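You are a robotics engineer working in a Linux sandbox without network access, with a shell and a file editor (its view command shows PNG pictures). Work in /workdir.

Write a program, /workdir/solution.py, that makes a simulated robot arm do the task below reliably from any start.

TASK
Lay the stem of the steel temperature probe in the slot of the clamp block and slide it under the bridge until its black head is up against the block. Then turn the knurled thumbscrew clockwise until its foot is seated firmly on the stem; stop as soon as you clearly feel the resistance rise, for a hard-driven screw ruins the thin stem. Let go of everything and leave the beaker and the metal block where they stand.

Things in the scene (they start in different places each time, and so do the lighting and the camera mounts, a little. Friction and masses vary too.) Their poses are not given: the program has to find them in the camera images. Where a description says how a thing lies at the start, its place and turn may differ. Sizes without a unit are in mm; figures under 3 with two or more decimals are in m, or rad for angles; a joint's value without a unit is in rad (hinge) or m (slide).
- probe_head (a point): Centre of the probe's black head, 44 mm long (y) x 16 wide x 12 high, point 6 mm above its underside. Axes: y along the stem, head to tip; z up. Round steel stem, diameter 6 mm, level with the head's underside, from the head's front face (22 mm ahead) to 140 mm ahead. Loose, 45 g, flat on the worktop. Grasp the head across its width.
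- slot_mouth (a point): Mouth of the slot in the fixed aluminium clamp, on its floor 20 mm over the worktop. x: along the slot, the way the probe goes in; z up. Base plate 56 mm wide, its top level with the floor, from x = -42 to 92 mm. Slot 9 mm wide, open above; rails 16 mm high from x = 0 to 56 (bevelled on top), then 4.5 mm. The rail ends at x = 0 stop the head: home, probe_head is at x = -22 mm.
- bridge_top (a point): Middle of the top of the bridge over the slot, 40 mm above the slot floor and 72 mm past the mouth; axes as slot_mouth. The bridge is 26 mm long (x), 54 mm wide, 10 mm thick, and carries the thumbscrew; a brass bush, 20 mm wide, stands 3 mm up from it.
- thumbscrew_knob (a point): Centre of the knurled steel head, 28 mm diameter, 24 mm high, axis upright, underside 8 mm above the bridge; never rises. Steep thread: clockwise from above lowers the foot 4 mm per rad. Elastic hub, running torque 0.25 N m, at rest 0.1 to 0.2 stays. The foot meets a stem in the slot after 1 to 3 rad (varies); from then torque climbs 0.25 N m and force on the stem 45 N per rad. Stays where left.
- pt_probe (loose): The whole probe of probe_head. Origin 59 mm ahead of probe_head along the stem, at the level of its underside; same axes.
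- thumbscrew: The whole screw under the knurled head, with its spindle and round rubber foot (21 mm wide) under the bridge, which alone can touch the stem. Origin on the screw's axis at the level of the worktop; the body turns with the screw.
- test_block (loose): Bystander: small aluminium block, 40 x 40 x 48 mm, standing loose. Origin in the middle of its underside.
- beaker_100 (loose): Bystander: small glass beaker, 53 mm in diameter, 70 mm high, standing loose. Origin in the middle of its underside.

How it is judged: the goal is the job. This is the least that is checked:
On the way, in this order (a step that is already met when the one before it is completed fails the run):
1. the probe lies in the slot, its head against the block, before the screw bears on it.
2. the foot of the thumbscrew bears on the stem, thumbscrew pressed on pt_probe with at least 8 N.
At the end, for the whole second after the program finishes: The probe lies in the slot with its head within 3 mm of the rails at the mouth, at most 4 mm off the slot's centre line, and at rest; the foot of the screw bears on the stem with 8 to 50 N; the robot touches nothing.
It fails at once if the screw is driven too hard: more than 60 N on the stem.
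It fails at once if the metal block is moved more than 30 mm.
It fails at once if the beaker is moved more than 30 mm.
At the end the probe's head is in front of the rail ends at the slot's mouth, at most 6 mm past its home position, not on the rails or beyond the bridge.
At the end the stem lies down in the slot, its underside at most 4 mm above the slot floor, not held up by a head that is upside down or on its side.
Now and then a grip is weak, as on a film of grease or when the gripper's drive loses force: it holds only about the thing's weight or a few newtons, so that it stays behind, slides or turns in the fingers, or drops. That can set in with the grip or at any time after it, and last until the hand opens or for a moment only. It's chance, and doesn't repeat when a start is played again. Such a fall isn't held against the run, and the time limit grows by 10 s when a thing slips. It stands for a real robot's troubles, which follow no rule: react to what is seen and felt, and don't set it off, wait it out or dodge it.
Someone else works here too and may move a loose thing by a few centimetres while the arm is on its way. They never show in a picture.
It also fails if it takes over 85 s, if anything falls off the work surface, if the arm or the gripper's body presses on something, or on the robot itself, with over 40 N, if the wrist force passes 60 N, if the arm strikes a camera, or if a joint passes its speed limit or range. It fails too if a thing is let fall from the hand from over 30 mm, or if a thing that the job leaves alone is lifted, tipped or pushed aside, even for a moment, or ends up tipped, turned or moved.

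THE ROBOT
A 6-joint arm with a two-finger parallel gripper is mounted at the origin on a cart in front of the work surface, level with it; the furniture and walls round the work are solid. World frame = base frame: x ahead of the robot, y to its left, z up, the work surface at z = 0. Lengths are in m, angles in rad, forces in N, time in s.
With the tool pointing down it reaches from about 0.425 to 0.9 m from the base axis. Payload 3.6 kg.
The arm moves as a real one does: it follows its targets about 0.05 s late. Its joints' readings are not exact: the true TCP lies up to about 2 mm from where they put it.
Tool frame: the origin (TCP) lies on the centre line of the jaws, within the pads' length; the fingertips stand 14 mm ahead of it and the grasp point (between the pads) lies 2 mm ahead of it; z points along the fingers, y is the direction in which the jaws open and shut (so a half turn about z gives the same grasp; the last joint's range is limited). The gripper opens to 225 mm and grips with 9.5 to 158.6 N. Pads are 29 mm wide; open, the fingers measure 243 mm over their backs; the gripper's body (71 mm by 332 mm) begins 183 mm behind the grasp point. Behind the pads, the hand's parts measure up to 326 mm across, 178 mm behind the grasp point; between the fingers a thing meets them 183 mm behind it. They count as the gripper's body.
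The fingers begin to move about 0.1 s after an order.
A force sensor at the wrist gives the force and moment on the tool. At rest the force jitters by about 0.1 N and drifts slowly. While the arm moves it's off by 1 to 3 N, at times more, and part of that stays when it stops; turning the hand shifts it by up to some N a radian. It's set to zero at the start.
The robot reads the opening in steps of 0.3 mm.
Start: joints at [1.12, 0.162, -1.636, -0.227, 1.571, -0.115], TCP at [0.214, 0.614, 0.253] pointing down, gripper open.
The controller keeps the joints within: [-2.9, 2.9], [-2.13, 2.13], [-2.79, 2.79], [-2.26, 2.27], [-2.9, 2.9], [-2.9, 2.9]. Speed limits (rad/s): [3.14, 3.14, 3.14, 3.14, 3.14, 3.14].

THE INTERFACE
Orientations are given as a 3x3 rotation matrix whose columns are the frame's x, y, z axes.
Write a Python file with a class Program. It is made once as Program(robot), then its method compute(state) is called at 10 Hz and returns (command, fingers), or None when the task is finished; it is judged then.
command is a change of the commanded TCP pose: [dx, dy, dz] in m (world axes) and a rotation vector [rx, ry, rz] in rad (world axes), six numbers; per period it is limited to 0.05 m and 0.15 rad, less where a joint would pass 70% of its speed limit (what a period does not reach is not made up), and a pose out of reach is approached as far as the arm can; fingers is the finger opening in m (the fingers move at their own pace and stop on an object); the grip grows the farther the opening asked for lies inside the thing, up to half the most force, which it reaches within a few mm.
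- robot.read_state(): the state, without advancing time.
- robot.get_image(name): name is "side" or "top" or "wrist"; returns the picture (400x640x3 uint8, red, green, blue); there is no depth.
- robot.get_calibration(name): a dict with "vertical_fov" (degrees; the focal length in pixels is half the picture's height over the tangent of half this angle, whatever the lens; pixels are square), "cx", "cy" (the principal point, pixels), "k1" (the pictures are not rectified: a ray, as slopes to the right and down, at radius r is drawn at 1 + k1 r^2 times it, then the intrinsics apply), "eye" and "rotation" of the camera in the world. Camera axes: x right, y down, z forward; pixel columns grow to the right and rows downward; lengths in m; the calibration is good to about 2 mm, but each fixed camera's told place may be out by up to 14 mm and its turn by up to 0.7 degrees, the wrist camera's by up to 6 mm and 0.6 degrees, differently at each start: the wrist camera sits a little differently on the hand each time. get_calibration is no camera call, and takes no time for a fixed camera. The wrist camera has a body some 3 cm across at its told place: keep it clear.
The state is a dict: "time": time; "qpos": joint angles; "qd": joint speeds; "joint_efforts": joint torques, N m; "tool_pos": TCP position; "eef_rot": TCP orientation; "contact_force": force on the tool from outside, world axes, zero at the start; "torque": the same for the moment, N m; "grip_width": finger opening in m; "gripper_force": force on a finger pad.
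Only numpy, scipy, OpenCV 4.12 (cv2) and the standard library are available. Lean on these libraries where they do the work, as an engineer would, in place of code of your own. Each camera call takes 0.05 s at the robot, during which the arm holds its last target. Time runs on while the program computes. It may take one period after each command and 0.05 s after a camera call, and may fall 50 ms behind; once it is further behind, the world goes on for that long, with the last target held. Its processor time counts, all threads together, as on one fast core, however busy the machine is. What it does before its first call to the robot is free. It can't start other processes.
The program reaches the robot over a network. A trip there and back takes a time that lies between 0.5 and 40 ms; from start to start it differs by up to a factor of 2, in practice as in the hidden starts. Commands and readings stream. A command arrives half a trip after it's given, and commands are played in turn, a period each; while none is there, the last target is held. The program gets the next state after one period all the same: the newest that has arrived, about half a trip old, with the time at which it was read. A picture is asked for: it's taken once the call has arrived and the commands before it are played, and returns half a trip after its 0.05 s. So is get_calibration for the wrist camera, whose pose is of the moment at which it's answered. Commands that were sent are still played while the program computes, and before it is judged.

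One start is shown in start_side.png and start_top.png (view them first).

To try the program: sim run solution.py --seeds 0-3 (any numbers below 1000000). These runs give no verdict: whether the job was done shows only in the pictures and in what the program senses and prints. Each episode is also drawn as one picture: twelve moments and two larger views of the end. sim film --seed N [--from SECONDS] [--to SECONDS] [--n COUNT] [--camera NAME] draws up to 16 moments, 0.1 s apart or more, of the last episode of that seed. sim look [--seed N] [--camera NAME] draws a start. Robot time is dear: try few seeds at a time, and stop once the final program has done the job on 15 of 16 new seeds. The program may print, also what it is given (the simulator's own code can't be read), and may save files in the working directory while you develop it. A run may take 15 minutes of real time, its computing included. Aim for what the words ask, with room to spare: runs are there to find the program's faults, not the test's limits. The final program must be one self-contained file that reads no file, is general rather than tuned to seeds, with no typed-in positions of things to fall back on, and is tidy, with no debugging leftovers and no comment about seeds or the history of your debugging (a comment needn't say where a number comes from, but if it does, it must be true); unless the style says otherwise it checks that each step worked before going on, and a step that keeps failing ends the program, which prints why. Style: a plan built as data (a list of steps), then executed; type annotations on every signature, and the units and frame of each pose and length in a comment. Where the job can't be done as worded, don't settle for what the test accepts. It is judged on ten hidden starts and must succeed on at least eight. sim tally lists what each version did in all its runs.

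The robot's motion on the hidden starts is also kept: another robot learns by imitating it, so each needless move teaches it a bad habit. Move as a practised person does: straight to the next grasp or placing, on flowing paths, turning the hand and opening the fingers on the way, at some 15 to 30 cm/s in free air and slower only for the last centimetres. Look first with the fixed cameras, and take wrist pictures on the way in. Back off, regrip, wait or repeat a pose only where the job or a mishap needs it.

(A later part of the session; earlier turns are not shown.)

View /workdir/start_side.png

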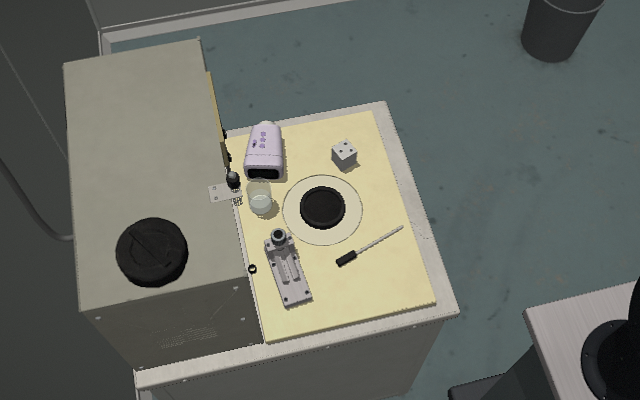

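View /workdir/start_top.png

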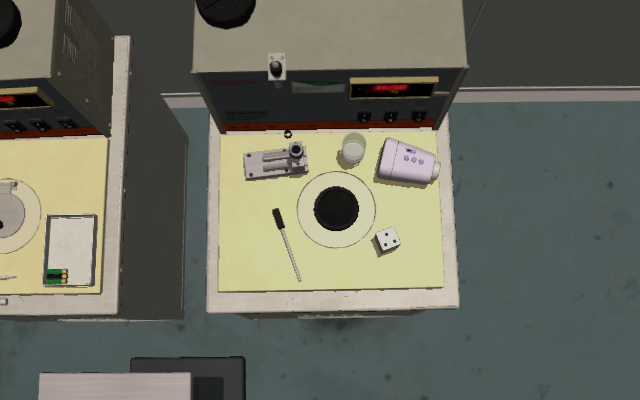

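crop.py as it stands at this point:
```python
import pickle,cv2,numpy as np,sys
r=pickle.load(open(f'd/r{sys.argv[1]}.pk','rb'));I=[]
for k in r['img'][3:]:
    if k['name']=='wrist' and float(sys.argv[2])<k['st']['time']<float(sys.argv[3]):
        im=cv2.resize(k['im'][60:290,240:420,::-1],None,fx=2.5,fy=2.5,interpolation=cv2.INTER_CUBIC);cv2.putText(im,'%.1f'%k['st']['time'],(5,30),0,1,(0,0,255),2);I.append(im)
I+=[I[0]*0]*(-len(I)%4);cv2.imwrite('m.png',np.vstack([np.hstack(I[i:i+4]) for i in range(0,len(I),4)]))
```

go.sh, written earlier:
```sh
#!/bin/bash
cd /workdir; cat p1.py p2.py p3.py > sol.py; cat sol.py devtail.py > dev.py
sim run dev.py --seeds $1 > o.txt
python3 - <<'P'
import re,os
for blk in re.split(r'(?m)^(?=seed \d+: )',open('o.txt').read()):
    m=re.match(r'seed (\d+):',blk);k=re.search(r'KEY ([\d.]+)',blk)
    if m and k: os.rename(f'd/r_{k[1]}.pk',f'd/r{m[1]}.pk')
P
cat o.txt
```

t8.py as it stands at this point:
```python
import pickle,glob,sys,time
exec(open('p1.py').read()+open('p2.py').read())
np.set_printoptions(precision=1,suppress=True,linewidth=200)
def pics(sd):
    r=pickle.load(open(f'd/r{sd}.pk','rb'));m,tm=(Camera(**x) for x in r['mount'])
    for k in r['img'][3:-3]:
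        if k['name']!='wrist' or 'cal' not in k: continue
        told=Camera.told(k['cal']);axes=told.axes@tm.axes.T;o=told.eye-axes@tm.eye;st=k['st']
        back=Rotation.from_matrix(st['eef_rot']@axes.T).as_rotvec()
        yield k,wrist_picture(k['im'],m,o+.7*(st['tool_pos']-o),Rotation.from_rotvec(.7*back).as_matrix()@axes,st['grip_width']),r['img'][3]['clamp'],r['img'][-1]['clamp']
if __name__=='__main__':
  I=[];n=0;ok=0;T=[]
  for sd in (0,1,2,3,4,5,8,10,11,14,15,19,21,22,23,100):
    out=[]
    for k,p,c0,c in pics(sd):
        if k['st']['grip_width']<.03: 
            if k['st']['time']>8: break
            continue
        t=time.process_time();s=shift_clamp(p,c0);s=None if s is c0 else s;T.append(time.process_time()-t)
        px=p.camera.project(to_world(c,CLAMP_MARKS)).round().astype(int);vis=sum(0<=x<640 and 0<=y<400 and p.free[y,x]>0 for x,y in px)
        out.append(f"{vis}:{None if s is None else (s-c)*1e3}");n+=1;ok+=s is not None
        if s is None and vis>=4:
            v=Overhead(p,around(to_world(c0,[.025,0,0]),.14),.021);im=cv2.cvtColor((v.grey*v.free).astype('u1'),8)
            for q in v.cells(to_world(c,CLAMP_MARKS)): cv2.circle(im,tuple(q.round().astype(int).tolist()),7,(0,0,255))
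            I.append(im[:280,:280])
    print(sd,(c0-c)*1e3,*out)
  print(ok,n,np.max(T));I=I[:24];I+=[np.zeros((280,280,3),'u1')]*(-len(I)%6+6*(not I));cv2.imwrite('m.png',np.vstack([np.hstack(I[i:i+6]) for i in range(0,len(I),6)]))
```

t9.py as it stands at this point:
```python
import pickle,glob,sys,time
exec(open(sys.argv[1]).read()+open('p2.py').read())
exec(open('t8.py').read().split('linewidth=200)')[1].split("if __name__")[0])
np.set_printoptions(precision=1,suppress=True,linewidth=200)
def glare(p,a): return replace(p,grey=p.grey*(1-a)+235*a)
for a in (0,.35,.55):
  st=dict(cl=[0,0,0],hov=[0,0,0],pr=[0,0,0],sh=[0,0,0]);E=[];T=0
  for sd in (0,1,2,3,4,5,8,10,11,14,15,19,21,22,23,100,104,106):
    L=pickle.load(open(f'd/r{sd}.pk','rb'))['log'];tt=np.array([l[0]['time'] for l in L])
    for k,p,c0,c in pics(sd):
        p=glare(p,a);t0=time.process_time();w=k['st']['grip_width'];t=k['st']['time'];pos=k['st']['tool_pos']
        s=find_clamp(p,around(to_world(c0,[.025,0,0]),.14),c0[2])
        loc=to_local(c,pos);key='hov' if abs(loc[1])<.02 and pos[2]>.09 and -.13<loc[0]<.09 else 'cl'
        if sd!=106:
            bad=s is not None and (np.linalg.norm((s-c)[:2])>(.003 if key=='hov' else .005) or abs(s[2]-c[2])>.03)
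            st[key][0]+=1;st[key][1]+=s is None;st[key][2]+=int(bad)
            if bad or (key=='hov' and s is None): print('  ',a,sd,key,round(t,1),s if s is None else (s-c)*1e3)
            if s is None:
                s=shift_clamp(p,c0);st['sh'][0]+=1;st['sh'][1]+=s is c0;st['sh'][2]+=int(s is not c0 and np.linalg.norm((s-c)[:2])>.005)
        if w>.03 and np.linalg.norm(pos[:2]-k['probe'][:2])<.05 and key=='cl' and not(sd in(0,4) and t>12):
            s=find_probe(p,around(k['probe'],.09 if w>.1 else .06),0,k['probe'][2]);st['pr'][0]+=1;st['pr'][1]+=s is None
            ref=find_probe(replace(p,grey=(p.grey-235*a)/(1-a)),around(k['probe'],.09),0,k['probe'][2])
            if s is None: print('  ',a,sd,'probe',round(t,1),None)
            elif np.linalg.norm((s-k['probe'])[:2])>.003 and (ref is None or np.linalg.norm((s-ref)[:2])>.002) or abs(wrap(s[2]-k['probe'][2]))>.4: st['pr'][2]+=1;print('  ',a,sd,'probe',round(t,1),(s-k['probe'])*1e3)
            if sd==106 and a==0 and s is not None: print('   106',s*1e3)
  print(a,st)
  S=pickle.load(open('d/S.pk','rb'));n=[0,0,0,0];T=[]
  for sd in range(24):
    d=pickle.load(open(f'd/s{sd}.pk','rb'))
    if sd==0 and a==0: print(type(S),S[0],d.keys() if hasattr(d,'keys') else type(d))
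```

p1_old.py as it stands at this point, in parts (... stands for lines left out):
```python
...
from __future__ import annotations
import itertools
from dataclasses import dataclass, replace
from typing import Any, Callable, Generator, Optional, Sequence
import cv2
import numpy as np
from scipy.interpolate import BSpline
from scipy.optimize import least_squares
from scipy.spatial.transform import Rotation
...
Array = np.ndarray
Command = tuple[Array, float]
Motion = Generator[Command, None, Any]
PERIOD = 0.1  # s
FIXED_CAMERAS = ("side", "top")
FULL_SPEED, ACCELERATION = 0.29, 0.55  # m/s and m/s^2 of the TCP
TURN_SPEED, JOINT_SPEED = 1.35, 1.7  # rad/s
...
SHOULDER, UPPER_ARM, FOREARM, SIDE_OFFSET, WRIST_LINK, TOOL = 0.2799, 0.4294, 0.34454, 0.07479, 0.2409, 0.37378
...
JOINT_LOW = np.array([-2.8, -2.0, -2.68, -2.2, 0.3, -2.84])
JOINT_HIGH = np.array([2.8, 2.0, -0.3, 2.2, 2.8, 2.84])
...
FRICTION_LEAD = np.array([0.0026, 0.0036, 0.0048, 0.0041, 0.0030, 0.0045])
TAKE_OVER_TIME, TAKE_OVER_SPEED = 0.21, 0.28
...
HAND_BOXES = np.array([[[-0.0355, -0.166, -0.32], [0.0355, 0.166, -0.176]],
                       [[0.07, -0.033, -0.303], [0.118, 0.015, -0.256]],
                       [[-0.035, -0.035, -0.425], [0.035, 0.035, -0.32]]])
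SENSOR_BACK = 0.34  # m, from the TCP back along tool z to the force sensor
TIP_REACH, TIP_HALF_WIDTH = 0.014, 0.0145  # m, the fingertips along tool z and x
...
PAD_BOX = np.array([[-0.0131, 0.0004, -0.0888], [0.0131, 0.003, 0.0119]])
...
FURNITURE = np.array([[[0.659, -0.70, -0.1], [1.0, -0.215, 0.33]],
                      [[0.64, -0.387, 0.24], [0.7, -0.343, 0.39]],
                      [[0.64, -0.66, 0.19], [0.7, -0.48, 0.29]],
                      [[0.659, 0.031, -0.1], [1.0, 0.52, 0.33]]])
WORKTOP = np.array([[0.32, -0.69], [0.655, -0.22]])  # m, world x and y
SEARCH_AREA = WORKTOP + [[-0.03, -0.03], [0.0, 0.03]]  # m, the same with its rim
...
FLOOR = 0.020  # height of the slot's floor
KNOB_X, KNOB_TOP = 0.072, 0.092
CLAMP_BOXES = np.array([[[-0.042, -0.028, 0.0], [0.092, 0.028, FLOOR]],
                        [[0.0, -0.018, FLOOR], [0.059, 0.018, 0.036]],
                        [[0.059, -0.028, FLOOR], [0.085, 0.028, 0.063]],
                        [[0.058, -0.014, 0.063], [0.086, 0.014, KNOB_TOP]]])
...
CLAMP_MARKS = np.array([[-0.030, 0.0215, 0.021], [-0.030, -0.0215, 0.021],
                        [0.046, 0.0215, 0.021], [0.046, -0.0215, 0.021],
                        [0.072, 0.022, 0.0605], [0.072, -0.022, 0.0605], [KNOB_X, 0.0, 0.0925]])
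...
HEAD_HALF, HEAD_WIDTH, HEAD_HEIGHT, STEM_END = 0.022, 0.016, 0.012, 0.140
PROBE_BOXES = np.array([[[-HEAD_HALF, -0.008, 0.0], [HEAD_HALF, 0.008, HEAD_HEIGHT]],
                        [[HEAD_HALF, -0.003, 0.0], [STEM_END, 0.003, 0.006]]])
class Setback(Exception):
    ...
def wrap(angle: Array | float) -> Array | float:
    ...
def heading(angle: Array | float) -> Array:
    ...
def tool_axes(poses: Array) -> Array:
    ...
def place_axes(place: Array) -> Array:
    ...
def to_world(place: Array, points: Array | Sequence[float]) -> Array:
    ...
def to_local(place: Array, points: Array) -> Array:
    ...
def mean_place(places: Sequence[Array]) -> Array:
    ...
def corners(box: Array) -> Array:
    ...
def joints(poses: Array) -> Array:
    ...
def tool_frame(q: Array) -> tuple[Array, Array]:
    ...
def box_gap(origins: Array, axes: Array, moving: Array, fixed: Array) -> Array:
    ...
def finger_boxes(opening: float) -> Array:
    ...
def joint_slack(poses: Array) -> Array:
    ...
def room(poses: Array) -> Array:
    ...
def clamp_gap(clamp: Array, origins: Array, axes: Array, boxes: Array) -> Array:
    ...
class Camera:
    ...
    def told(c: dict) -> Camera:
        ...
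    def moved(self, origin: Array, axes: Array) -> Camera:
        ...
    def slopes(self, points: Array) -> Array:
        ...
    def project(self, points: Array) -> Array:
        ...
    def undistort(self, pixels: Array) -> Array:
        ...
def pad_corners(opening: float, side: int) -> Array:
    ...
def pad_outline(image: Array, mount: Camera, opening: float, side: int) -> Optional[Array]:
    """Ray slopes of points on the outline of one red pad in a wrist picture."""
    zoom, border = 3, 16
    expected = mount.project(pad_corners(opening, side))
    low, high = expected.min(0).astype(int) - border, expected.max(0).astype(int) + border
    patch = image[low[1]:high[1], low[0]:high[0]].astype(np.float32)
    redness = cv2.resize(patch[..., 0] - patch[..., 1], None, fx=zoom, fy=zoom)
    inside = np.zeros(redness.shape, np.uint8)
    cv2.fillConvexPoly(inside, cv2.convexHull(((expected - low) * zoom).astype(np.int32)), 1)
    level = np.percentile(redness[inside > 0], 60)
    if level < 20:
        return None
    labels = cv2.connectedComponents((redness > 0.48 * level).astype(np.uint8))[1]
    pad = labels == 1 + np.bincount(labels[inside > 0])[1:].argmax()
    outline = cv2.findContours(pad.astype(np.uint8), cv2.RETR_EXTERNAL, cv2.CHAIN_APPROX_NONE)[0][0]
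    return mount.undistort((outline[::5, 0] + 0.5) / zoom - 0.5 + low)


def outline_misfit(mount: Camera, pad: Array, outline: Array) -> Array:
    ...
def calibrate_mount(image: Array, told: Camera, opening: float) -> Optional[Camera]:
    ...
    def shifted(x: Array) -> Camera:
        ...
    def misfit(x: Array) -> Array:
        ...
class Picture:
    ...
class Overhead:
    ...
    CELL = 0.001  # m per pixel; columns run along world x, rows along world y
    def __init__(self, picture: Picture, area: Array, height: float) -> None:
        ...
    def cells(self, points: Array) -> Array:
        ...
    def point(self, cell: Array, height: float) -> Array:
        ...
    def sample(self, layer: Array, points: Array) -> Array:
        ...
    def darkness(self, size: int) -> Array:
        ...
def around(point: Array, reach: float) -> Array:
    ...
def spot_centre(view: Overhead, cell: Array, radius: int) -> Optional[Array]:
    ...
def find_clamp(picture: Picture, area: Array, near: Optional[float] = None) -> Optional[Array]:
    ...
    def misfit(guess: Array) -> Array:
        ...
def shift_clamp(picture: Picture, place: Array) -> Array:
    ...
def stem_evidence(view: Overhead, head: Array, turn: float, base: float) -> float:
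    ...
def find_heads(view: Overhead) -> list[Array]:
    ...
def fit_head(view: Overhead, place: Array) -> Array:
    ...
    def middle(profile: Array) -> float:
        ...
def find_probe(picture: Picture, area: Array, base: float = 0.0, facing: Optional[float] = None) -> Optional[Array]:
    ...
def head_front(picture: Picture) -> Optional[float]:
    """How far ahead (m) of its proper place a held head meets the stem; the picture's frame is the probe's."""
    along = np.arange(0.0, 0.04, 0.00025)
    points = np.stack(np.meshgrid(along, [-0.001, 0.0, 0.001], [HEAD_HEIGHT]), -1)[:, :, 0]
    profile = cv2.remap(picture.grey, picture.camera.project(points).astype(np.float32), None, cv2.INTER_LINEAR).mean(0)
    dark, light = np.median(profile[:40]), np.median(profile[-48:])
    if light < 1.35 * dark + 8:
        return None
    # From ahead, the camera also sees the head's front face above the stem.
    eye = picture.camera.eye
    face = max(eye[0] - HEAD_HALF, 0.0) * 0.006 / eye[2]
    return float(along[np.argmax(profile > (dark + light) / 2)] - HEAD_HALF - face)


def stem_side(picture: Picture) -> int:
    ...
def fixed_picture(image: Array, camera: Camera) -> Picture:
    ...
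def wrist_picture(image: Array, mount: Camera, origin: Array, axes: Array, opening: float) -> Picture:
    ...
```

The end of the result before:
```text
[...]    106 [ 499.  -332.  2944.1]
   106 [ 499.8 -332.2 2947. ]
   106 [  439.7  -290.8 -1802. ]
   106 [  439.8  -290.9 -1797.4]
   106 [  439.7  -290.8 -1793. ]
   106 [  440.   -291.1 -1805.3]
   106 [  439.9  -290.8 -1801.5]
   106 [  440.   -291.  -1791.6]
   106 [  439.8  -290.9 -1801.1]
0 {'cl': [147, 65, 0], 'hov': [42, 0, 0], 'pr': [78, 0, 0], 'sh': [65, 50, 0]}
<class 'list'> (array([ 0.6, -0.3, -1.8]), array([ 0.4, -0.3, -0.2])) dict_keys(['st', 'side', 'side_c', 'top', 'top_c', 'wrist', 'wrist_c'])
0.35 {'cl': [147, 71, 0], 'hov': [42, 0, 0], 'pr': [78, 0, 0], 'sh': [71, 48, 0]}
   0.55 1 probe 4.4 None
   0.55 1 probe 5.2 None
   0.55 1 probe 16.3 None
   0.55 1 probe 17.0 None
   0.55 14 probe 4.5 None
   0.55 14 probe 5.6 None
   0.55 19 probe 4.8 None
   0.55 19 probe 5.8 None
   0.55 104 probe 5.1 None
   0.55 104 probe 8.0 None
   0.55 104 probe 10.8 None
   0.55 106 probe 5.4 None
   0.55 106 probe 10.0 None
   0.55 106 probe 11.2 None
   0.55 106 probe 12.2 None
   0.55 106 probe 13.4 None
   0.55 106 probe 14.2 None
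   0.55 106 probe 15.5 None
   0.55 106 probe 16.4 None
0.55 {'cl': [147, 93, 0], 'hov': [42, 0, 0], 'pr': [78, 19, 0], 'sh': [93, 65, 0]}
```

```bash
cd /workdir; cat > t10.py <<'E'
import pickle,sys,time
exec(open('p1.py').read()+open('p2.py').read())
exec(open('t8.py').read().split('linewidth=200)')[1].split("if __name__")[0])
np.set_printoptions(precision=3,suppress=True,linewidth=200)
def glare(p,a): return replace(p,grey=p.grey*(1-a)+235*a)
S=pickle.load(open('d/S.pk','rb'))
for a in (0,.3,.5):
  n=np.zeros(6,int);T=[]
  for sd in range(24):
    d=pickle.load(open(f'd/s{sd}.pk','rb'))
    for nm in FIXED_CAMERAS:
        p=glare(fixed_picture(d[nm],Camera.told(d[nm+'_c'])),a);t=time.process_time()
        c,pr=find_clamp(p,WORKTOP+[[-.04],[.04]]),find_probe(p,SEARCH_AREA);T.append(time.process_time()-t)
        for i,s in enumerate((c,pr)):
            if s is None: n[i]+=1;print(a,sd,nm,i,None)
            elif np.linalg.norm((s-S[sd][i])[:2])>.025 or abs(wrap(s[2]-S[sd][i][2]))>.15: n[2+i]+=1;print(a,sd,nm,i,s,S[sd][i])
    o,ax=d['st']['tool_pos'],d['st']['eef_rot'];tm=Camera.told(d['wrist_c']).moved(-ax.T@o,ax.T)
    m0=calibrate_mount(d['wrist'],tm,d['st']['grip_width']);m=calibrate_mount((d['wrist']*(1-a)+235*a).astype('u1'),tm,d['st']['grip_width'])
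    if m is None: n[4]+=1
    elif np.linalg.norm(m.eye-m0.eye)>.001: n[5]+=1
  print(a,n,np.mean(T),np.max(T))
for sd in (1,8,10,11,14,15,19,21,22,23,100,104):
    r=pickle.load(open(f'd/r{sd}.pk','rb'));m=Camera(**r['mount'][0]);out=[]
    for k,p,c0,c in pics(sd):
        if k['st']['grip_width']<.02:
            tk=grip_poses(np.zeros(3),k['lean']);p=replace(p,camera=m.moved(tk[:3],tool_axes(tk)));out.append([(lambda v:v if v is None else round(v*1e3,1))(head_front(glare(p,a))) for a in(0,.5)])
    print(sd,out)
E
python3 t10.py
```

```text
0 [0 0 0 0 0 0] 0.0396203293125 0.04716672600000016
0.3 [0 0 0 0 0 0] 0.03330336797916666 0.04519828499999967
0.5 [0 0 0 0 1 0] 0.02978676572916672 0.03704089799999988
1 [[0.7, 0.7], [0.7, 0.7], [0.7, 0.7], [0.3, 0.3], [0.5, 0.5], [0.5, 0.5]]
8 [[0.0, 0.0], [0.0, 0.0], [0.5, 0.5]]
10 [[-0.5, -0.5], [-0.5, -0.5], [-0.5, -0.5], [-1.2, -1.2], [-1.2, -1.2], [-1.2, -1.2]]
11 [[1.0, 1.0], [1.0, 1.0], [1.0, 1.0], [1.0, 1.0], [1.0, 1.0], [1.2, 1.2]]
14 [[0.0, 0.0], [0.0, 0.0], [0.0, 0.0]]
15 [[-1.5, -1.5], [-1.5, -1.5], [None, None], [0.5, 0.5], [-1.2, -1.2], [-1.2, -1.2], [-1.2, -1.2]]
19 [[0.0, 0.0], [0.0, 0.0], [0.0, 0.0]]
21 [[0.0, 0.0], [0.0, 0.0], [0.0, 0.0]]
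22 [[-1.0, -1.0], [-4.7, -4.7], [-1.5, -1.5], [-1.2, -1.2], [-1.2, -1.2], [-1.2, -1.2]]
23 [[-1.0, -1.0], [-1.0, -1.0], [-0.7, -0.7]]
100 [[-0.2, -0.2], [-0.2, -0.2], [-0.2, -0.2], [-1.0, -1.0], [-3.8, -3.8], [-0.5, -0.5], [-0.5, -0.5], [-0.5, -0.5]]
104 [[-0.2, -0.2], [0.8, 0.8], [0.8, 0.8], [0.8, 0.8]]
```

```bash
cd /workdir; sed -i 's/    if level < 20:/    if level < 10:/' p1.py; python3 t10.py | head -3; cat p1.py p2.py p3.py > solution.py; awk 'length>120' solution.py; sim run solution.py --seeds 106,110-114
```

```text
0 [0 0 0 0 0 0] 0.03598860343749996 0.04269627300000001
0.3 [0 0 0 0 0 0] 0.03049789204166668 0.041734972000000425
0.5 [0 0 0 0 0 0] 0.03065706591666678 0.037673509000000216
seed 106: ran (34.23 s, 0.14 s of it while the program computed)
  peaks (forces smoothed over 0.04 s; joint_speed as a share of its limit): {'wrist_N': 16.81, 'joint_speed': 0.52}
  printed:
    seated: the torque has risen by 0.12 N m
    Done: the probe is home and the screw is seated on its stem.
seed 110: ran (24.8 s, 0.12 s of it while the program computed)
  peaks (forces smoothed over 0.04 s; joint_speed as a share of its limit): {'wrist_N': 11.98, 'joint_speed': 0.53}
  printed:
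    seated: the torque has risen by 0.18 N m
    Done: the probe is home and the screw is seated on its stem.
seed 111: ran (23.99 s, 0.17 s of it while the program computed)
  peaks (forces smoothed over 0.04 s; joint_speed as a share of its limit): {'wrist_N': 10.11, 'joint_speed': 0.52}
  printed:
    seated: the torque has risen by 0.09 N m
    Done: the probe is home and the screw is seated on its stem.
seed 112: ran (26.03 s, 0.24 s of it while the program computed)
  peaks (forces smoothed over 0.04 s; joint_speed as a share of its limit): {'wrist_N': 16.11, 'joint_speed': 0.54}
  printed:
    seated: the torque has risen by 0.13 N m
    Done: the probe is home and the screw is seated on its stem.
seed 113: ran (26.09 s, 0.12 s of it while the program computed)
  peaks (forces smoothed over 0.04 s; joint_speed as a share of its limit): {'wrist_N': 12.58, 'joint_speed': 0.52}
  printed:
    seated: the torque has risen by 0.10 N m
    Done: the probe is home and the screw is seated on its stem.
seed 114: ran (29.93 s, 0.12 s of it while the program computed)
  peaks (forces smoothed over 0.04 s; joint_speed as a share of its limit): {'wrist_N': 11.59, 'joint_speed': 0.52}
  printed:
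    seated: the torque has risen by 0.15 N m
    Done: the probe is home and the screw is seated on its stem.
seed 106 drawn, picture: /workdir/pics/film_109_106.png
seed 110 drawn, picture: /workdir/pics/film_109_110.png
seed 111 drawn, picture: /workdir/pics/film_109_111.png
seed 112 drawn, picture: /workdir/pics/film_109_112.png
seed 113 drawn, picture: /workdir/pics/film_109_113.png
seed 114 drawn, picture: /workdir/pics/film_109_114.png
6 run
```

```bash
cd /workdir; sim run solution.py --seeds 115-120
```

```text
seed 115: ran (30.91 s, 0.17 s of it while the program computed)
  peaks (forces smoothed over 0.04 s; joint_speed as a share of its limit): {'wrist_N': 10.26, 'joint_speed': 0.54}
  printed:
    seated: the torque has risen by 0.17 N m
    Done: the probe is home and the screw is seated on its stem.
seed 116: ran (24.57 s, 0.18 s of it while the program computed)
  peaks (forces smoothed over 0.04 s; joint_speed as a share of its limit): {'wrist_N': 11.92, 'joint_speed': 0.54}
  printed:
    seated: the torque has risen by 0.11 N m
    Done: the probe is home and the screw is seated on its stem.
seed 117: ran (49.31 s, 0.42 s of it while the program computed)
  peaks (forces smoothed over 0.04 s; joint_speed as a share of its limit): {'wrist_N': 19.29, 'joint_speed': 0.53}; upsets: ['pt_probe was moved 29 mm at 3.8 s']
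  printed:
    11.1 s, lay it in the slot and slide it in: the probe has moved in the fingers
    22.4 s, lay it in the slot and slide it in: the probe has moved in the fingers
    seated: the torque has risen by 0.22 N m
    Done: the probe is home and the screw is seated on its stem.
seed 118: ran (26.0 s, 0.14 s of it while the program computed)
  peaks (forces smoothed over 0.04 s; joint_speed as a share of its limit): {'wrist_N': 14.81, 'joint_speed': 0.53}; upsets: ['pt_probe was moved 15 mm at 3.6 s']
  printed:
    seated: the torque has risen by 0.12 N m
    Done: the probe is home and the screw is seated on its stem.
seed 119: ran (28.02 s, 0.2 s of it while the program computed)
  peaks (forces smoothed over 0.04 s; joint_speed as a share of its limit): {'wrist_N': 17.67, 'joint_speed': 0.53}; upsets: ['pt_probe was moved 27 mm at 3.8 s']
  printed:
    seated: the torque has risen by 0.23 N m
    Done: the probe is home and the screw is seated on its stem.
seed 120: ran (31.56 s, 0.18 s of it while the program computed)
  peaks (forces smoothed over 0.04 s; joint_speed as a share of its limit): {'wrist_N': 12.51, 'joint_speed': 0.53}
  printed:
    seated: the torque has risen by 0.12 N m
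    Done: the probe is home and the screw is seated on its stem.
seed 115 drawn, picture: /workdir/pics/film_115_115.png
seed 116 drawn, picture: /workdir/pics/film_115_116.png
seed 117 drawn, picture: /workdir/pics/film_115_117.png
seed 118 drawn, picture: /workdir/pics/film_115_118.png
seed 119 drawn, picture: /workdir/pics/film_115_119.png
seed 120 drawn, picture: /workdir/pics/film_115_120.png
6 run
```

```bash
cd /workdir; ./go.sh 117 | grep -v 'plan_grip\|KEY\|find_'; python3 crop.py 117 5.9 24
```

View /workdir/m.png

```text
seed 117: ran (26.54 s, 0.24 s of it while the program computed)
  peaks (forces smoothed over 0.04 s; joint_speed as a share of its limit): {'wrist_N': 8.98, 'joint_speed': 0.53}; upsets: ['pt_probe was moved 29 mm at 3.8 s']
  printed:
    7.1 head_front -2.25
    7.8 head_front -1.75
    10.9 head_front -2.5
    14.8 feel True 3.5
    14.8 plan_strokes [ 0.4   0.52 -0.64]
    20.4 let_go 0.94 0.241
    seated: the torque has risen by 0.18 N m
    Done: the probe is home and the screw is seated on its stem.
seed 117 drawn, picture: /workdir/pics/film_116_117.png
1 run
```

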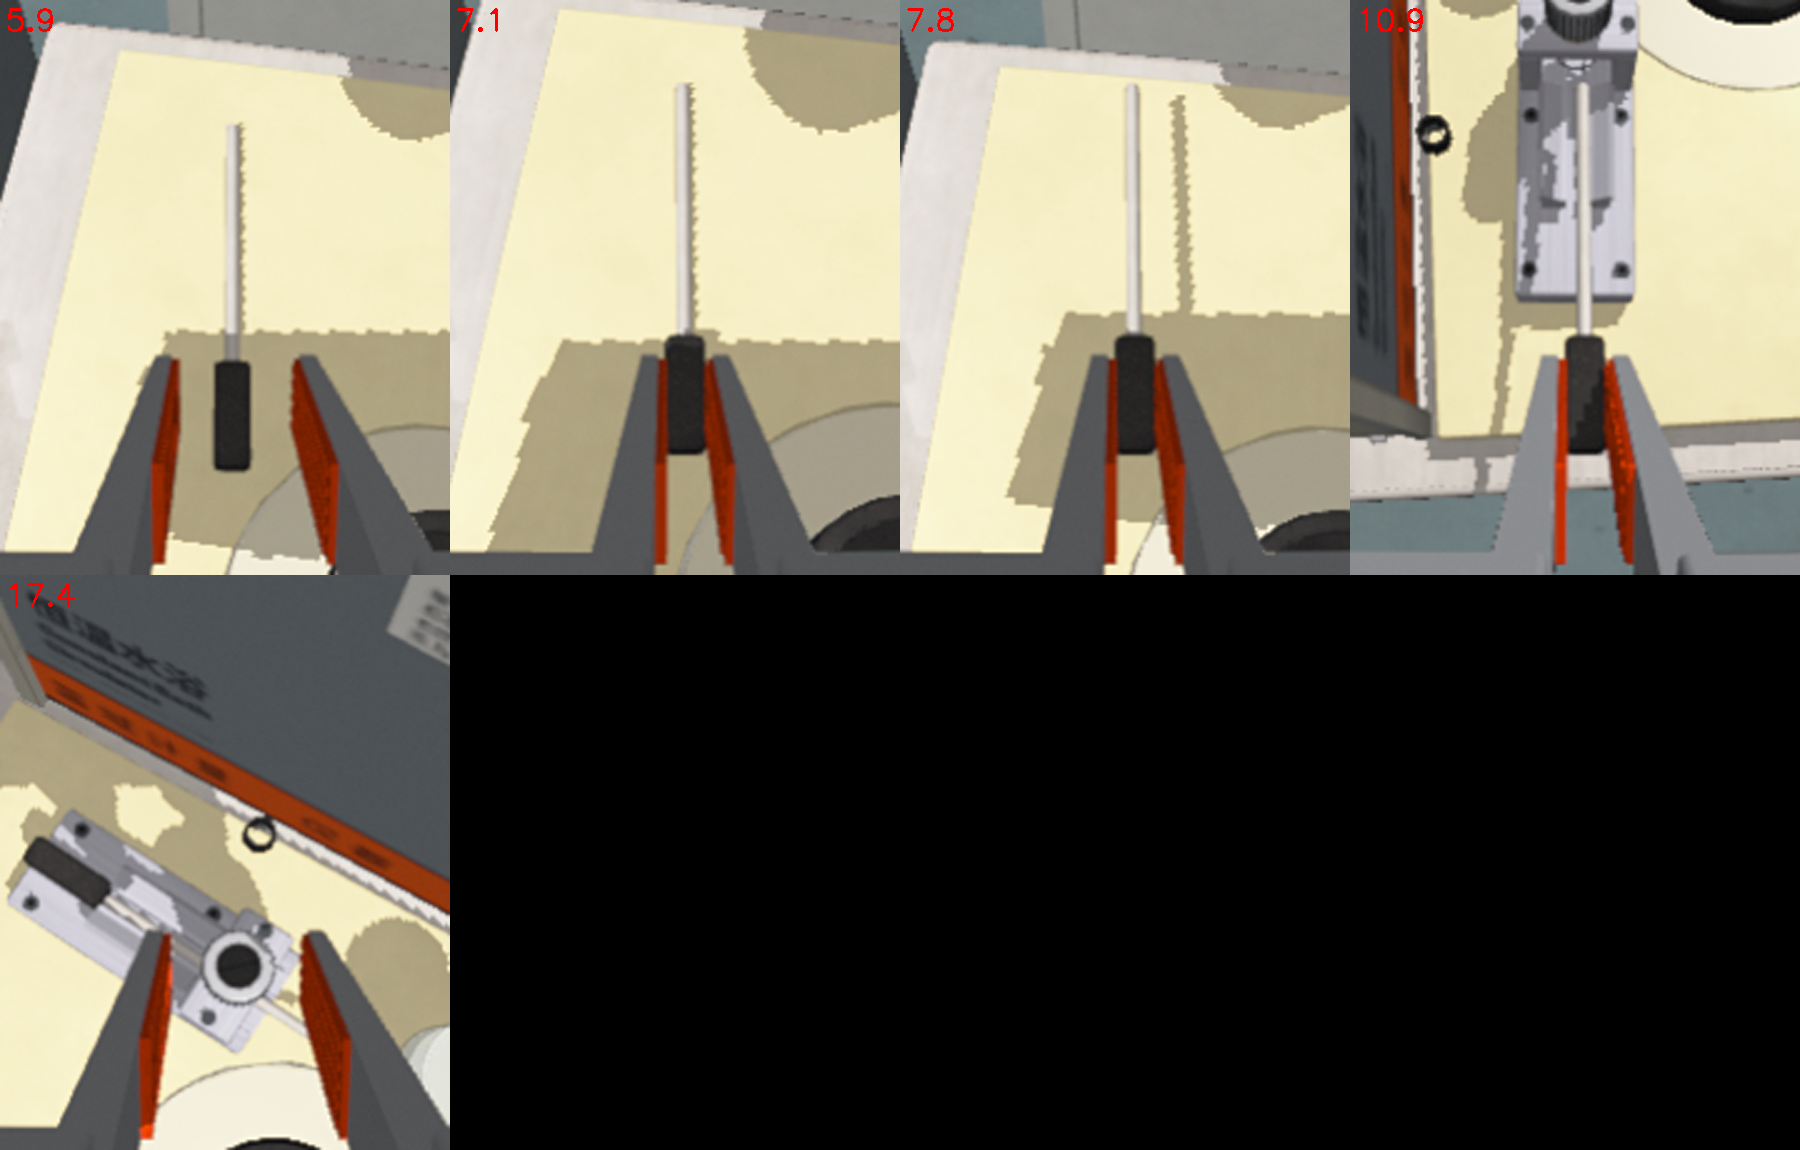

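```bash
cd /workdir; cp p1.py p1_old.py; python3 - <<'E'
s=open('p1.py').read()
a=s.index("    along = np.arange(0.0, 0.04, 0.00025)");b=s.index("    # From ahead, the camera")
s=s[:a]+'''    along, span = np.arange(0.0, 0.04, 0.00025), 12
    points = np.stack(np.meshgrid(along, [-0.001, 0.0, 0.001], [HEAD_HEIGHT]), -1)[:, :, 0]
    profile = cv2.remap(picture.grey, picture.camera.project(points).astype(np.float32), None, cv2.INTER_LINEAR).mean(0)
    # Black to steel is a greater step in brightness than the edge of a shadow on either.
    start = np.argmax((profile[span:] + 5) / (profile[:-span] + 5))
    step = profile[start:start + span + 1]
    if step[-1] < 1.12 * step[0] + 6:
        return None
    edge = along[start + np.argmax(step > (step[0] + step[-1]) / 2)]
'''+s[b:]
s=s.replace("return float(along[np.argmax(profile > (dark + light) / 2)] - HEAD_HALF - face)","return float(edge - HEAD_HALF - face)")
open('p1.py','w').write(s)
E
cat > t11.py <<'E'
import pickle,sys
exec(open(sys.argv[1]).read()+open('p2.py').read())
exec(open('t8.py').read().split('linewidth=200)')[1].split("if __name__")[0])
worst=[]
for sd in (1,2,3,5,8,10,11,14,19,21,22,23,100,104,117):
    r=pickle.load(open(f'd/r{sd}.pk','rb'));m=Camera(**r['mount'][0]);out=[]
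    for k,p,c0,c in pics(sd):
        if k['st']['grip_width']<.02:
            tk=grip_poses(np.zeros(3),k['lean']);p=replace(p,camera=m.moved(tk[:3],tool_axes(tk)));f=head_front(p);out.append(f and round(f*1e3,1))
            for x in (.01,.018,.024,.027,.03):
              for side in (0,1):
               for a in (0,.4):
                row=int(p.camera.project(np.array([x,0,.012]))[1]);g=p.grey.copy()
                g[slice(row,None) if side else slice(0,row)]*=.6
                v=head_front(replace(p,grey=g*(1-a)+235*a));worst.append(9 if v is None else abs(v-f)*1e3)
    print(sd,out)
w=np.array(worst);print((w>1.6).mean(),np.percentile(w,[90,99]))
E
python3 t11.py p1_old.py | tail -1; python3 t11.py p1.py
```

```text
0.1619047619047619 [5.25 9.  ]
1 [0.7, 0.7, 0.7, 0.5, 0.5, 0.5]
2 [-0.7, -0.2, -0.7]
3 [-2.0, -2.0, -2.0]
5 [-0.7, -0.7, -0.5]
8 [0.0, 0.0, 0.0]
10 [-0.5, -0.5, -0.5, -1.2, -1.2, -1.2]
11 [1.0, 1.0, 1.0, 1.0, 1.0, 1.0]
14 [0.0, 0.0, 0.0]
19 [0.0, -0.2, 0.0]
21 [0.0, 0.0, 0.0]
22 [-1.0, -4.7, -1.5, -1.2, -1.2, -1.2]
23 [-1.0, -1.0, -1.0]
100 [-0.2, -0.2, -0.2, -1.0, -3.8, -0.5, -0.5, -0.5]
104 [-0.2, 0.8, 0.8, 0.8]
117 [-2.2, -2.0, -2.5]
0.011111111111111112 [0. 2.]
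```

```bash
cd /workdir; cat p1.py p2.py p3.py > solution.py; awk 'length>120' solution.py; sim run solution.py --seeds 121-128 | grep -v 'printed\|drawn'
```

```text
seed 121: ran (30.46 s, 0.2 s of it while the program computed)
  peaks (forces smoothed over 0.04 s; joint_speed as a share of its limit): {'wrist_N': 15.08, 'joint_speed': 0.53}; upsets: ['pt_probe was moved 15 mm at 3.6 s']
    seated: the torque has risen by 0.16 N m
    Done: the probe is home and the screw is seated on its stem.
seed 122: ran (26.26 s, 0.2 s of it while the program computed)
  peaks (forces smoothed over 0.04 s; joint_speed as a share of its limit): {'wrist_N': 13.49, 'joint_speed': 0.54}; upsets: ['pt_probe was moved 25 mm at 4.0 s']
    seated: the torque has risen by 0.15 N m
    Done: the probe is home and the screw is seated on its stem.
seed 123: ran (28.66 s, 0.23 s of it while the program computed)
  peaks (forces smoothed over 0.04 s; joint_speed as a share of its limit): {'wrist_N': 17.48, 'joint_speed': 0.54}; upsets: ['pt_probe was moved 18 mm at 3.5 s']
    seated: the torque has risen by 0.15 N m
    Done: the probe is home and the screw is seated on its stem.
seed 124: ran (27.87 s, 0.24 s of it while the program computed)
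  peaks (forces smoothed over 0.04 s; joint_speed as a share of its limit): {'wrist_N': 9.7, 'joint_speed': 0.54}
    7.4 s, carry it to the slot: the probe has left the fingers
    seated: the torque has risen by 0.18 N m
    Done: the probe is home and the screw is seated on its stem.
seed 125: ran (32.96 s, 0.33 s of it while the program computed)
  peaks (forces smoothed over 0.04 s; joint_speed as a share of its limit): {'wrist_N': 16.08, 'joint_speed': 0.53}; upsets: ['pt_probe was moved 32 mm at 3.7 s']
    7.7 s, carry it to the slot: the probe has left the fingers
    seated: the torque has risen by 0.10 N m
    Done: the probe is home and the screw is seated on its stem.
seed 126: ran (28.3 s, 0.12 s of it while the program computed)
  peaks (forces smoothed over 0.04 s; joint_speed as a share of its limit): {'wrist_N': 12.72, 'joint_speed': 0.51}; upsets: ['pt_probe was moved 18 mm at 3.6 s']
    seated: the torque has risen by 0.15 N m
    Done: the probe is home and the screw is seated on its stem.
seed 127: ran (31.52 s, 0.26 s of it while the program computed)
  peaks (forces smoothed over 0.04 s; joint_speed as a share of its limit): {'wrist_N': 9.87, 'joint_speed': 0.53}
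    seated: the torque has risen by 0.19 N m
    Done: the probe is home and the screw is seated on its stem.
seed 128: ran (22.6 s, 0.12 s of it while the program computed)
  peaks (forces smoothed over 0.04 s; joint_speed as a share of its limit): {'wrist_N': 14.48, 'joint_speed': 0.53}
    seated: the torque has risen by 0.09 N m
    Done: the probe is home and the screw is seated on its stem.
8 run
```

```bash
cd /workdir; sim run solution.py --seeds 129-136 | grep -v 'printed\|drawn'; sim tally | tail -8; python3 - <<'E'
import glob,cv2,numpy as np,os
I=[]
for s in range(121,137):
    f=max(glob.glob(f'/workdir/pics/film_*_{s}.png'),key=os.path.getmtime);im=cv2.imread(f)[675:,:600]
    im=cv2.resize(im,None,fx=.85,fy=.85,interpolation=cv2.INTER_AREA);cv2.putText(im,str(s),(5,370),0,1,(0,255,255),2);I.append(im)
cv2.imwrite('/workdir/m.png',np.vstack([np.hstack(I[i:i+4]) for i in range(0,16,4)]))
E
```

View /workdir/m.png

```text
seed 129: ran (28.51 s, 0.25 s of it while the program computed)
  peaks (forces smoothed over 0.04 s; joint_speed as a share of its limit): {'wrist_N': 20.05, 'joint_speed': 0.53}
    seated: the torque has risen by 0.15 N m
    Done: the probe is home and the screw is seated on its stem.
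seed 130: ran (27.72 s, 0.2 s of it while the program computed)
  peaks (forces smoothed over 0.04 s; joint_speed as a share of its limit): {'wrist_N': 20.76, 'joint_speed': 0.53}; upsets: ['pt_probe was moved 34 mm at 3.5 s']
    seated: the torque has risen by 0.16 N m
    Done: the probe is home and the screw is seated on its stem.
seed 131: ran (29.83 s, 0.19 s of it while the program computed)
  peaks (forces smoothed over 0.04 s; joint_speed as a share of its limit): {'wrist_N': 10.25, 'joint_speed': 0.54}
    seated: the torque has risen by 0.19 N m
    Done: the probe is home and the screw is seated on its stem.
seed 132: ran (23.27 s, 0.18 s of it while the program computed)
  peaks (forces smoothed over 0.04 s; joint_speed as a share of its limit): {'wrist_N': 9.55, 'joint_speed': 0.52}
    seated: the torque has risen by 0.15 N m
    Done: the probe is home and the screw is seated on its stem.
seed 133: ran (27.22 s, 0.18 s of it while the program computed)
  peaks (forces smoothed over 0.04 s; joint_speed as a share of its limit): {'wrist_N': 14.86, 'joint_speed': 0.53}; upsets: ['pt_probe was moved 21 mm at 3.7 s']
    seated: the torque has risen by 0.14 N m
    Done: the probe is home and the screw is seated on its stem.
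seed 134: ran (26.77 s, 0.15 s of it while the program computed)
  peaks (forces smoothed over 0.04 s; joint_speed as a share of its limit): {'wrist_N': 23.08, 'joint_speed': 0.52}; upsets: ['pt_probe was moved 31 mm at 3.9 s']
    seated: the torque has risen by 0.14 N m
    Done: the probe is home and the screw is seated on its stem.
seed 135: ran (35.03 s, 0.12 s of it while the program computed)
  peaks (forces smoothed over 0.04 s; joint_speed as a share of its limit): {'wrist_N': 9.54, 'joint_speed': 0.52}
    11.7 s, carry it to the slot: the probe has left the fingers
    seated: the torque has risen by 0.15 N m
    Done: the probe is home and the screw is seated on its stem.
seed 136: ran (26.25 s, 0.16 s of it while the program computed)
  peaks (forces smoothed over 0.04 s; joint_speed as a share of its limit): {'wrist_N': 12.57, 'joint_speed': 0.51}; upsets: ['pt_probe was moved 29 mm at 3.8 s']
    seated: the torque has risen by 0.15 N m
    Done: the probe is home and the screw is seated on its stem.
8 run
version 21, dev.py: 1 runs, on seeds 1; peak wrist force 12 N, highest fall 0 mm, largest shift of a thing to be left alone 0 mm
version 22, solution.py: 4 runs, on seeds 100-103; peak wrist force 13 N, highest fall 0 mm, largest shift of a thing to be left alone 0 mm
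version 23, dev.py: 1 runs, on seeds 100; peak wrist force 9 N, highest fall 0 mm, largest shift of a thing to be left alone 0 mm
version 24, solution.py: 6 runs, on seeds 104-109; peak wrist force 21 N, highest fall 0 mm, largest shift of a thing to be left alone 0 mm
version 25, dev.py: 2 runs, on seeds 104,106; peak wrist force 16 N, highest fall 0 mm, largest shift of a thing to be left alone 0 mm
version 26, solution.py: 12 runs, on seeds 106,110-120; peak wrist force 19 N, highest fall 0 mm, largest shift of a thing to be left alone 0 mm
version 27, dev.py: 1 runs, on seeds 117; peak wrist force 9 N, highest fall 0 mm, largest shift of a thing to be left alone 0 mm
version 28, solution.py as it stands: 16 runs, on seeds 121-136; peak wrist force 23 N, highest fall 1 mm, largest shift of a thing to be left alone 0 mm
```

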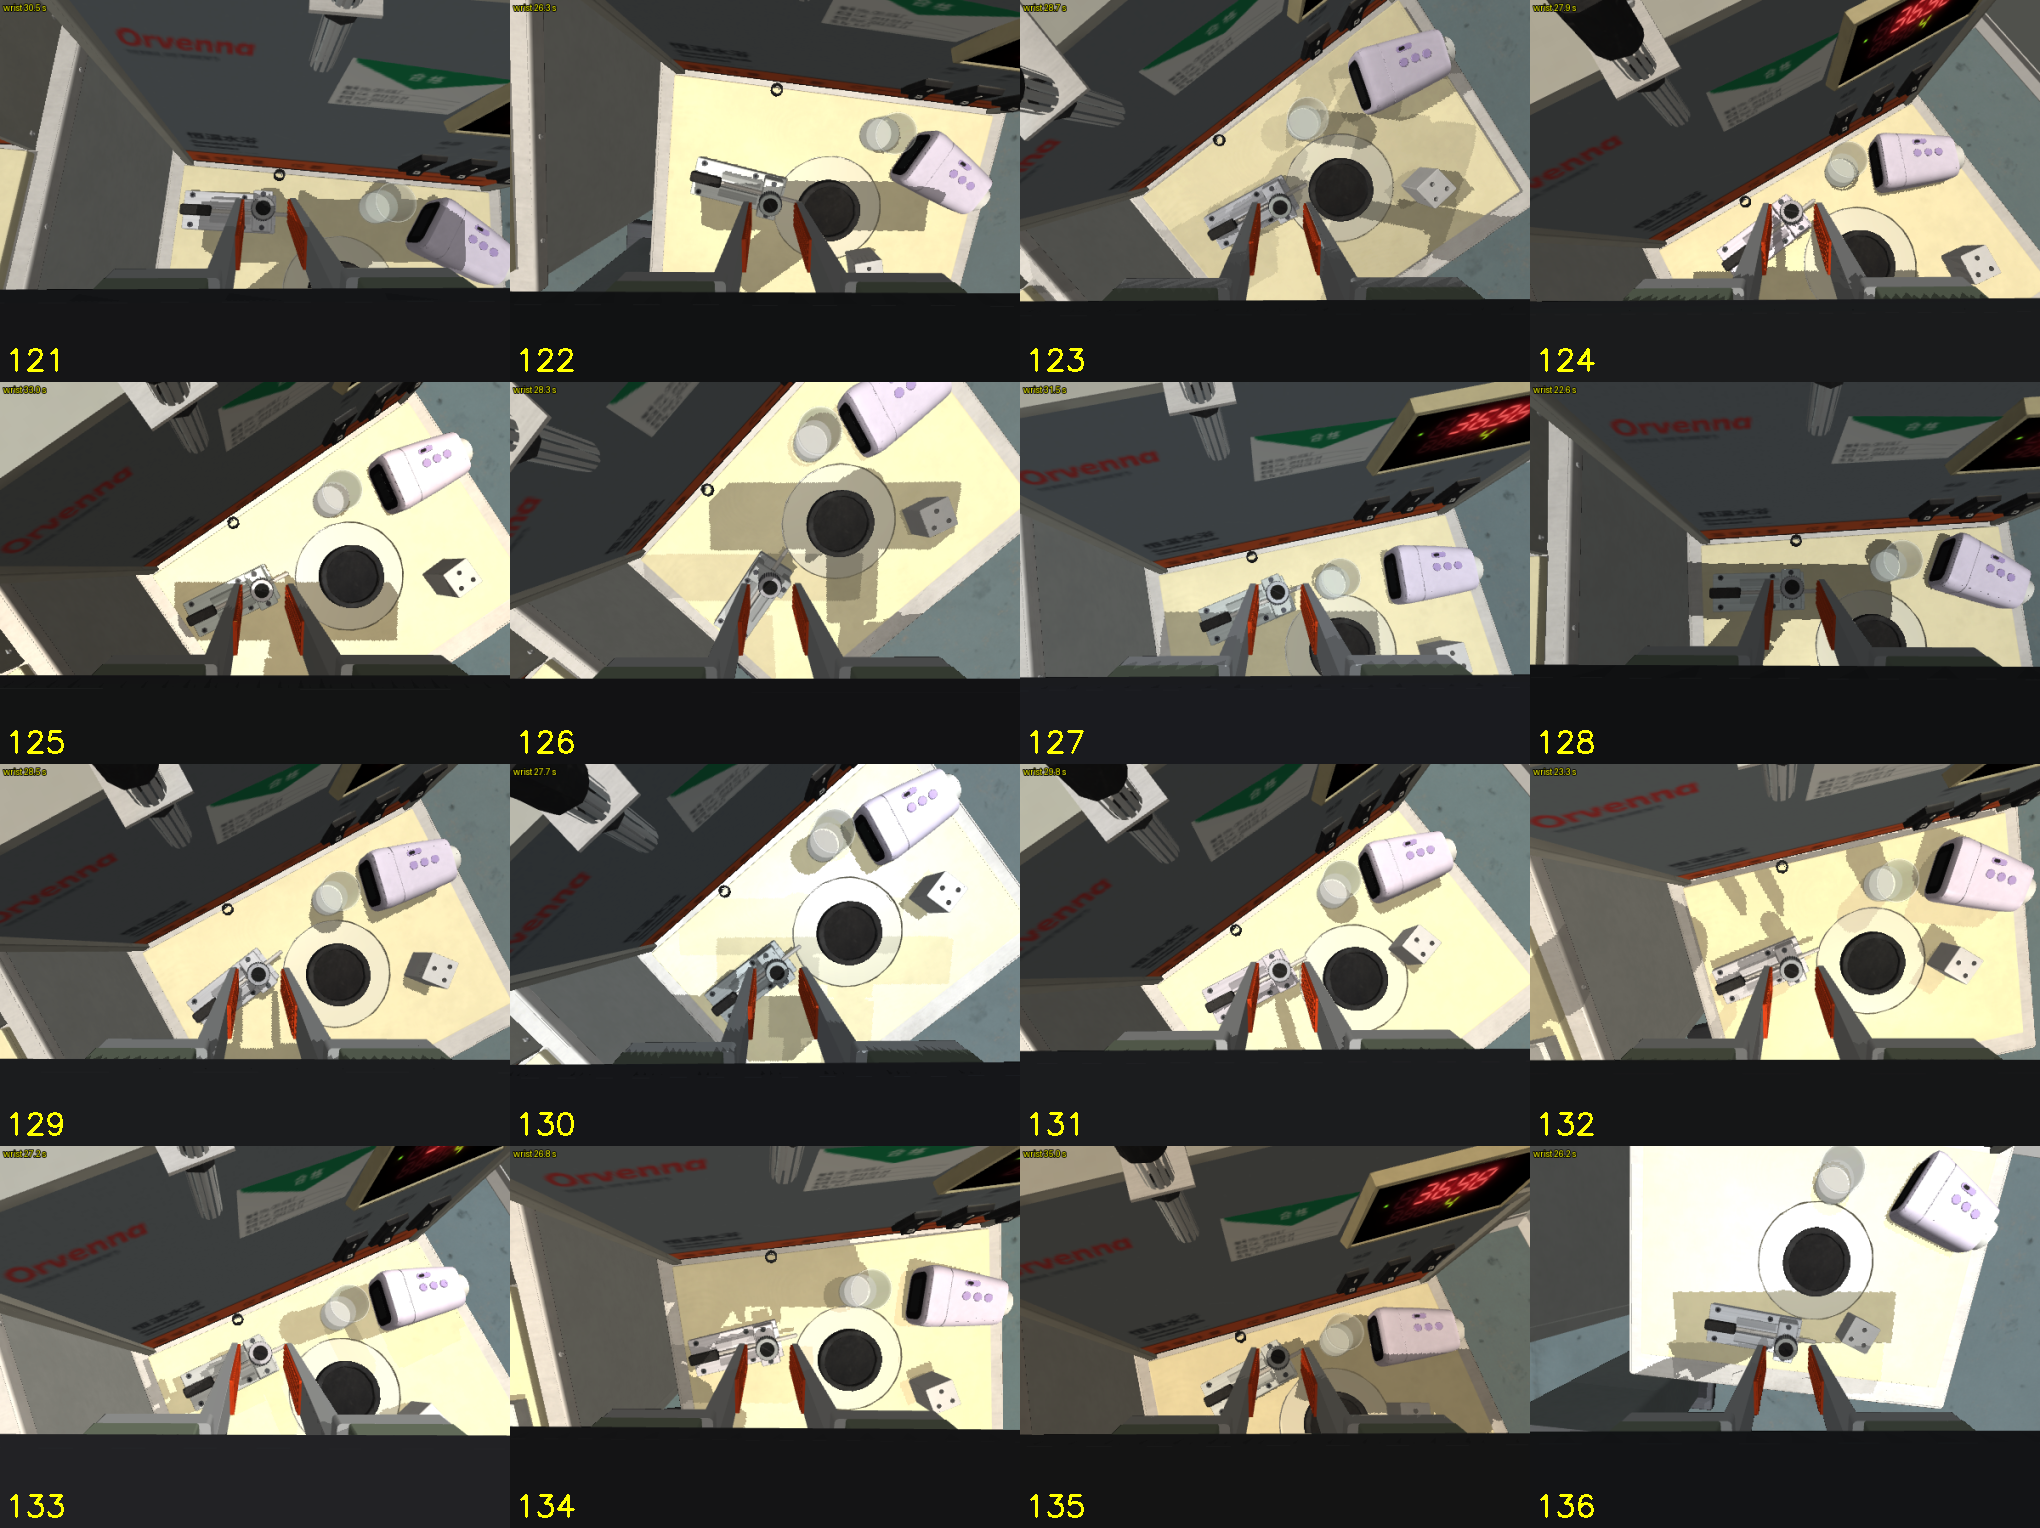

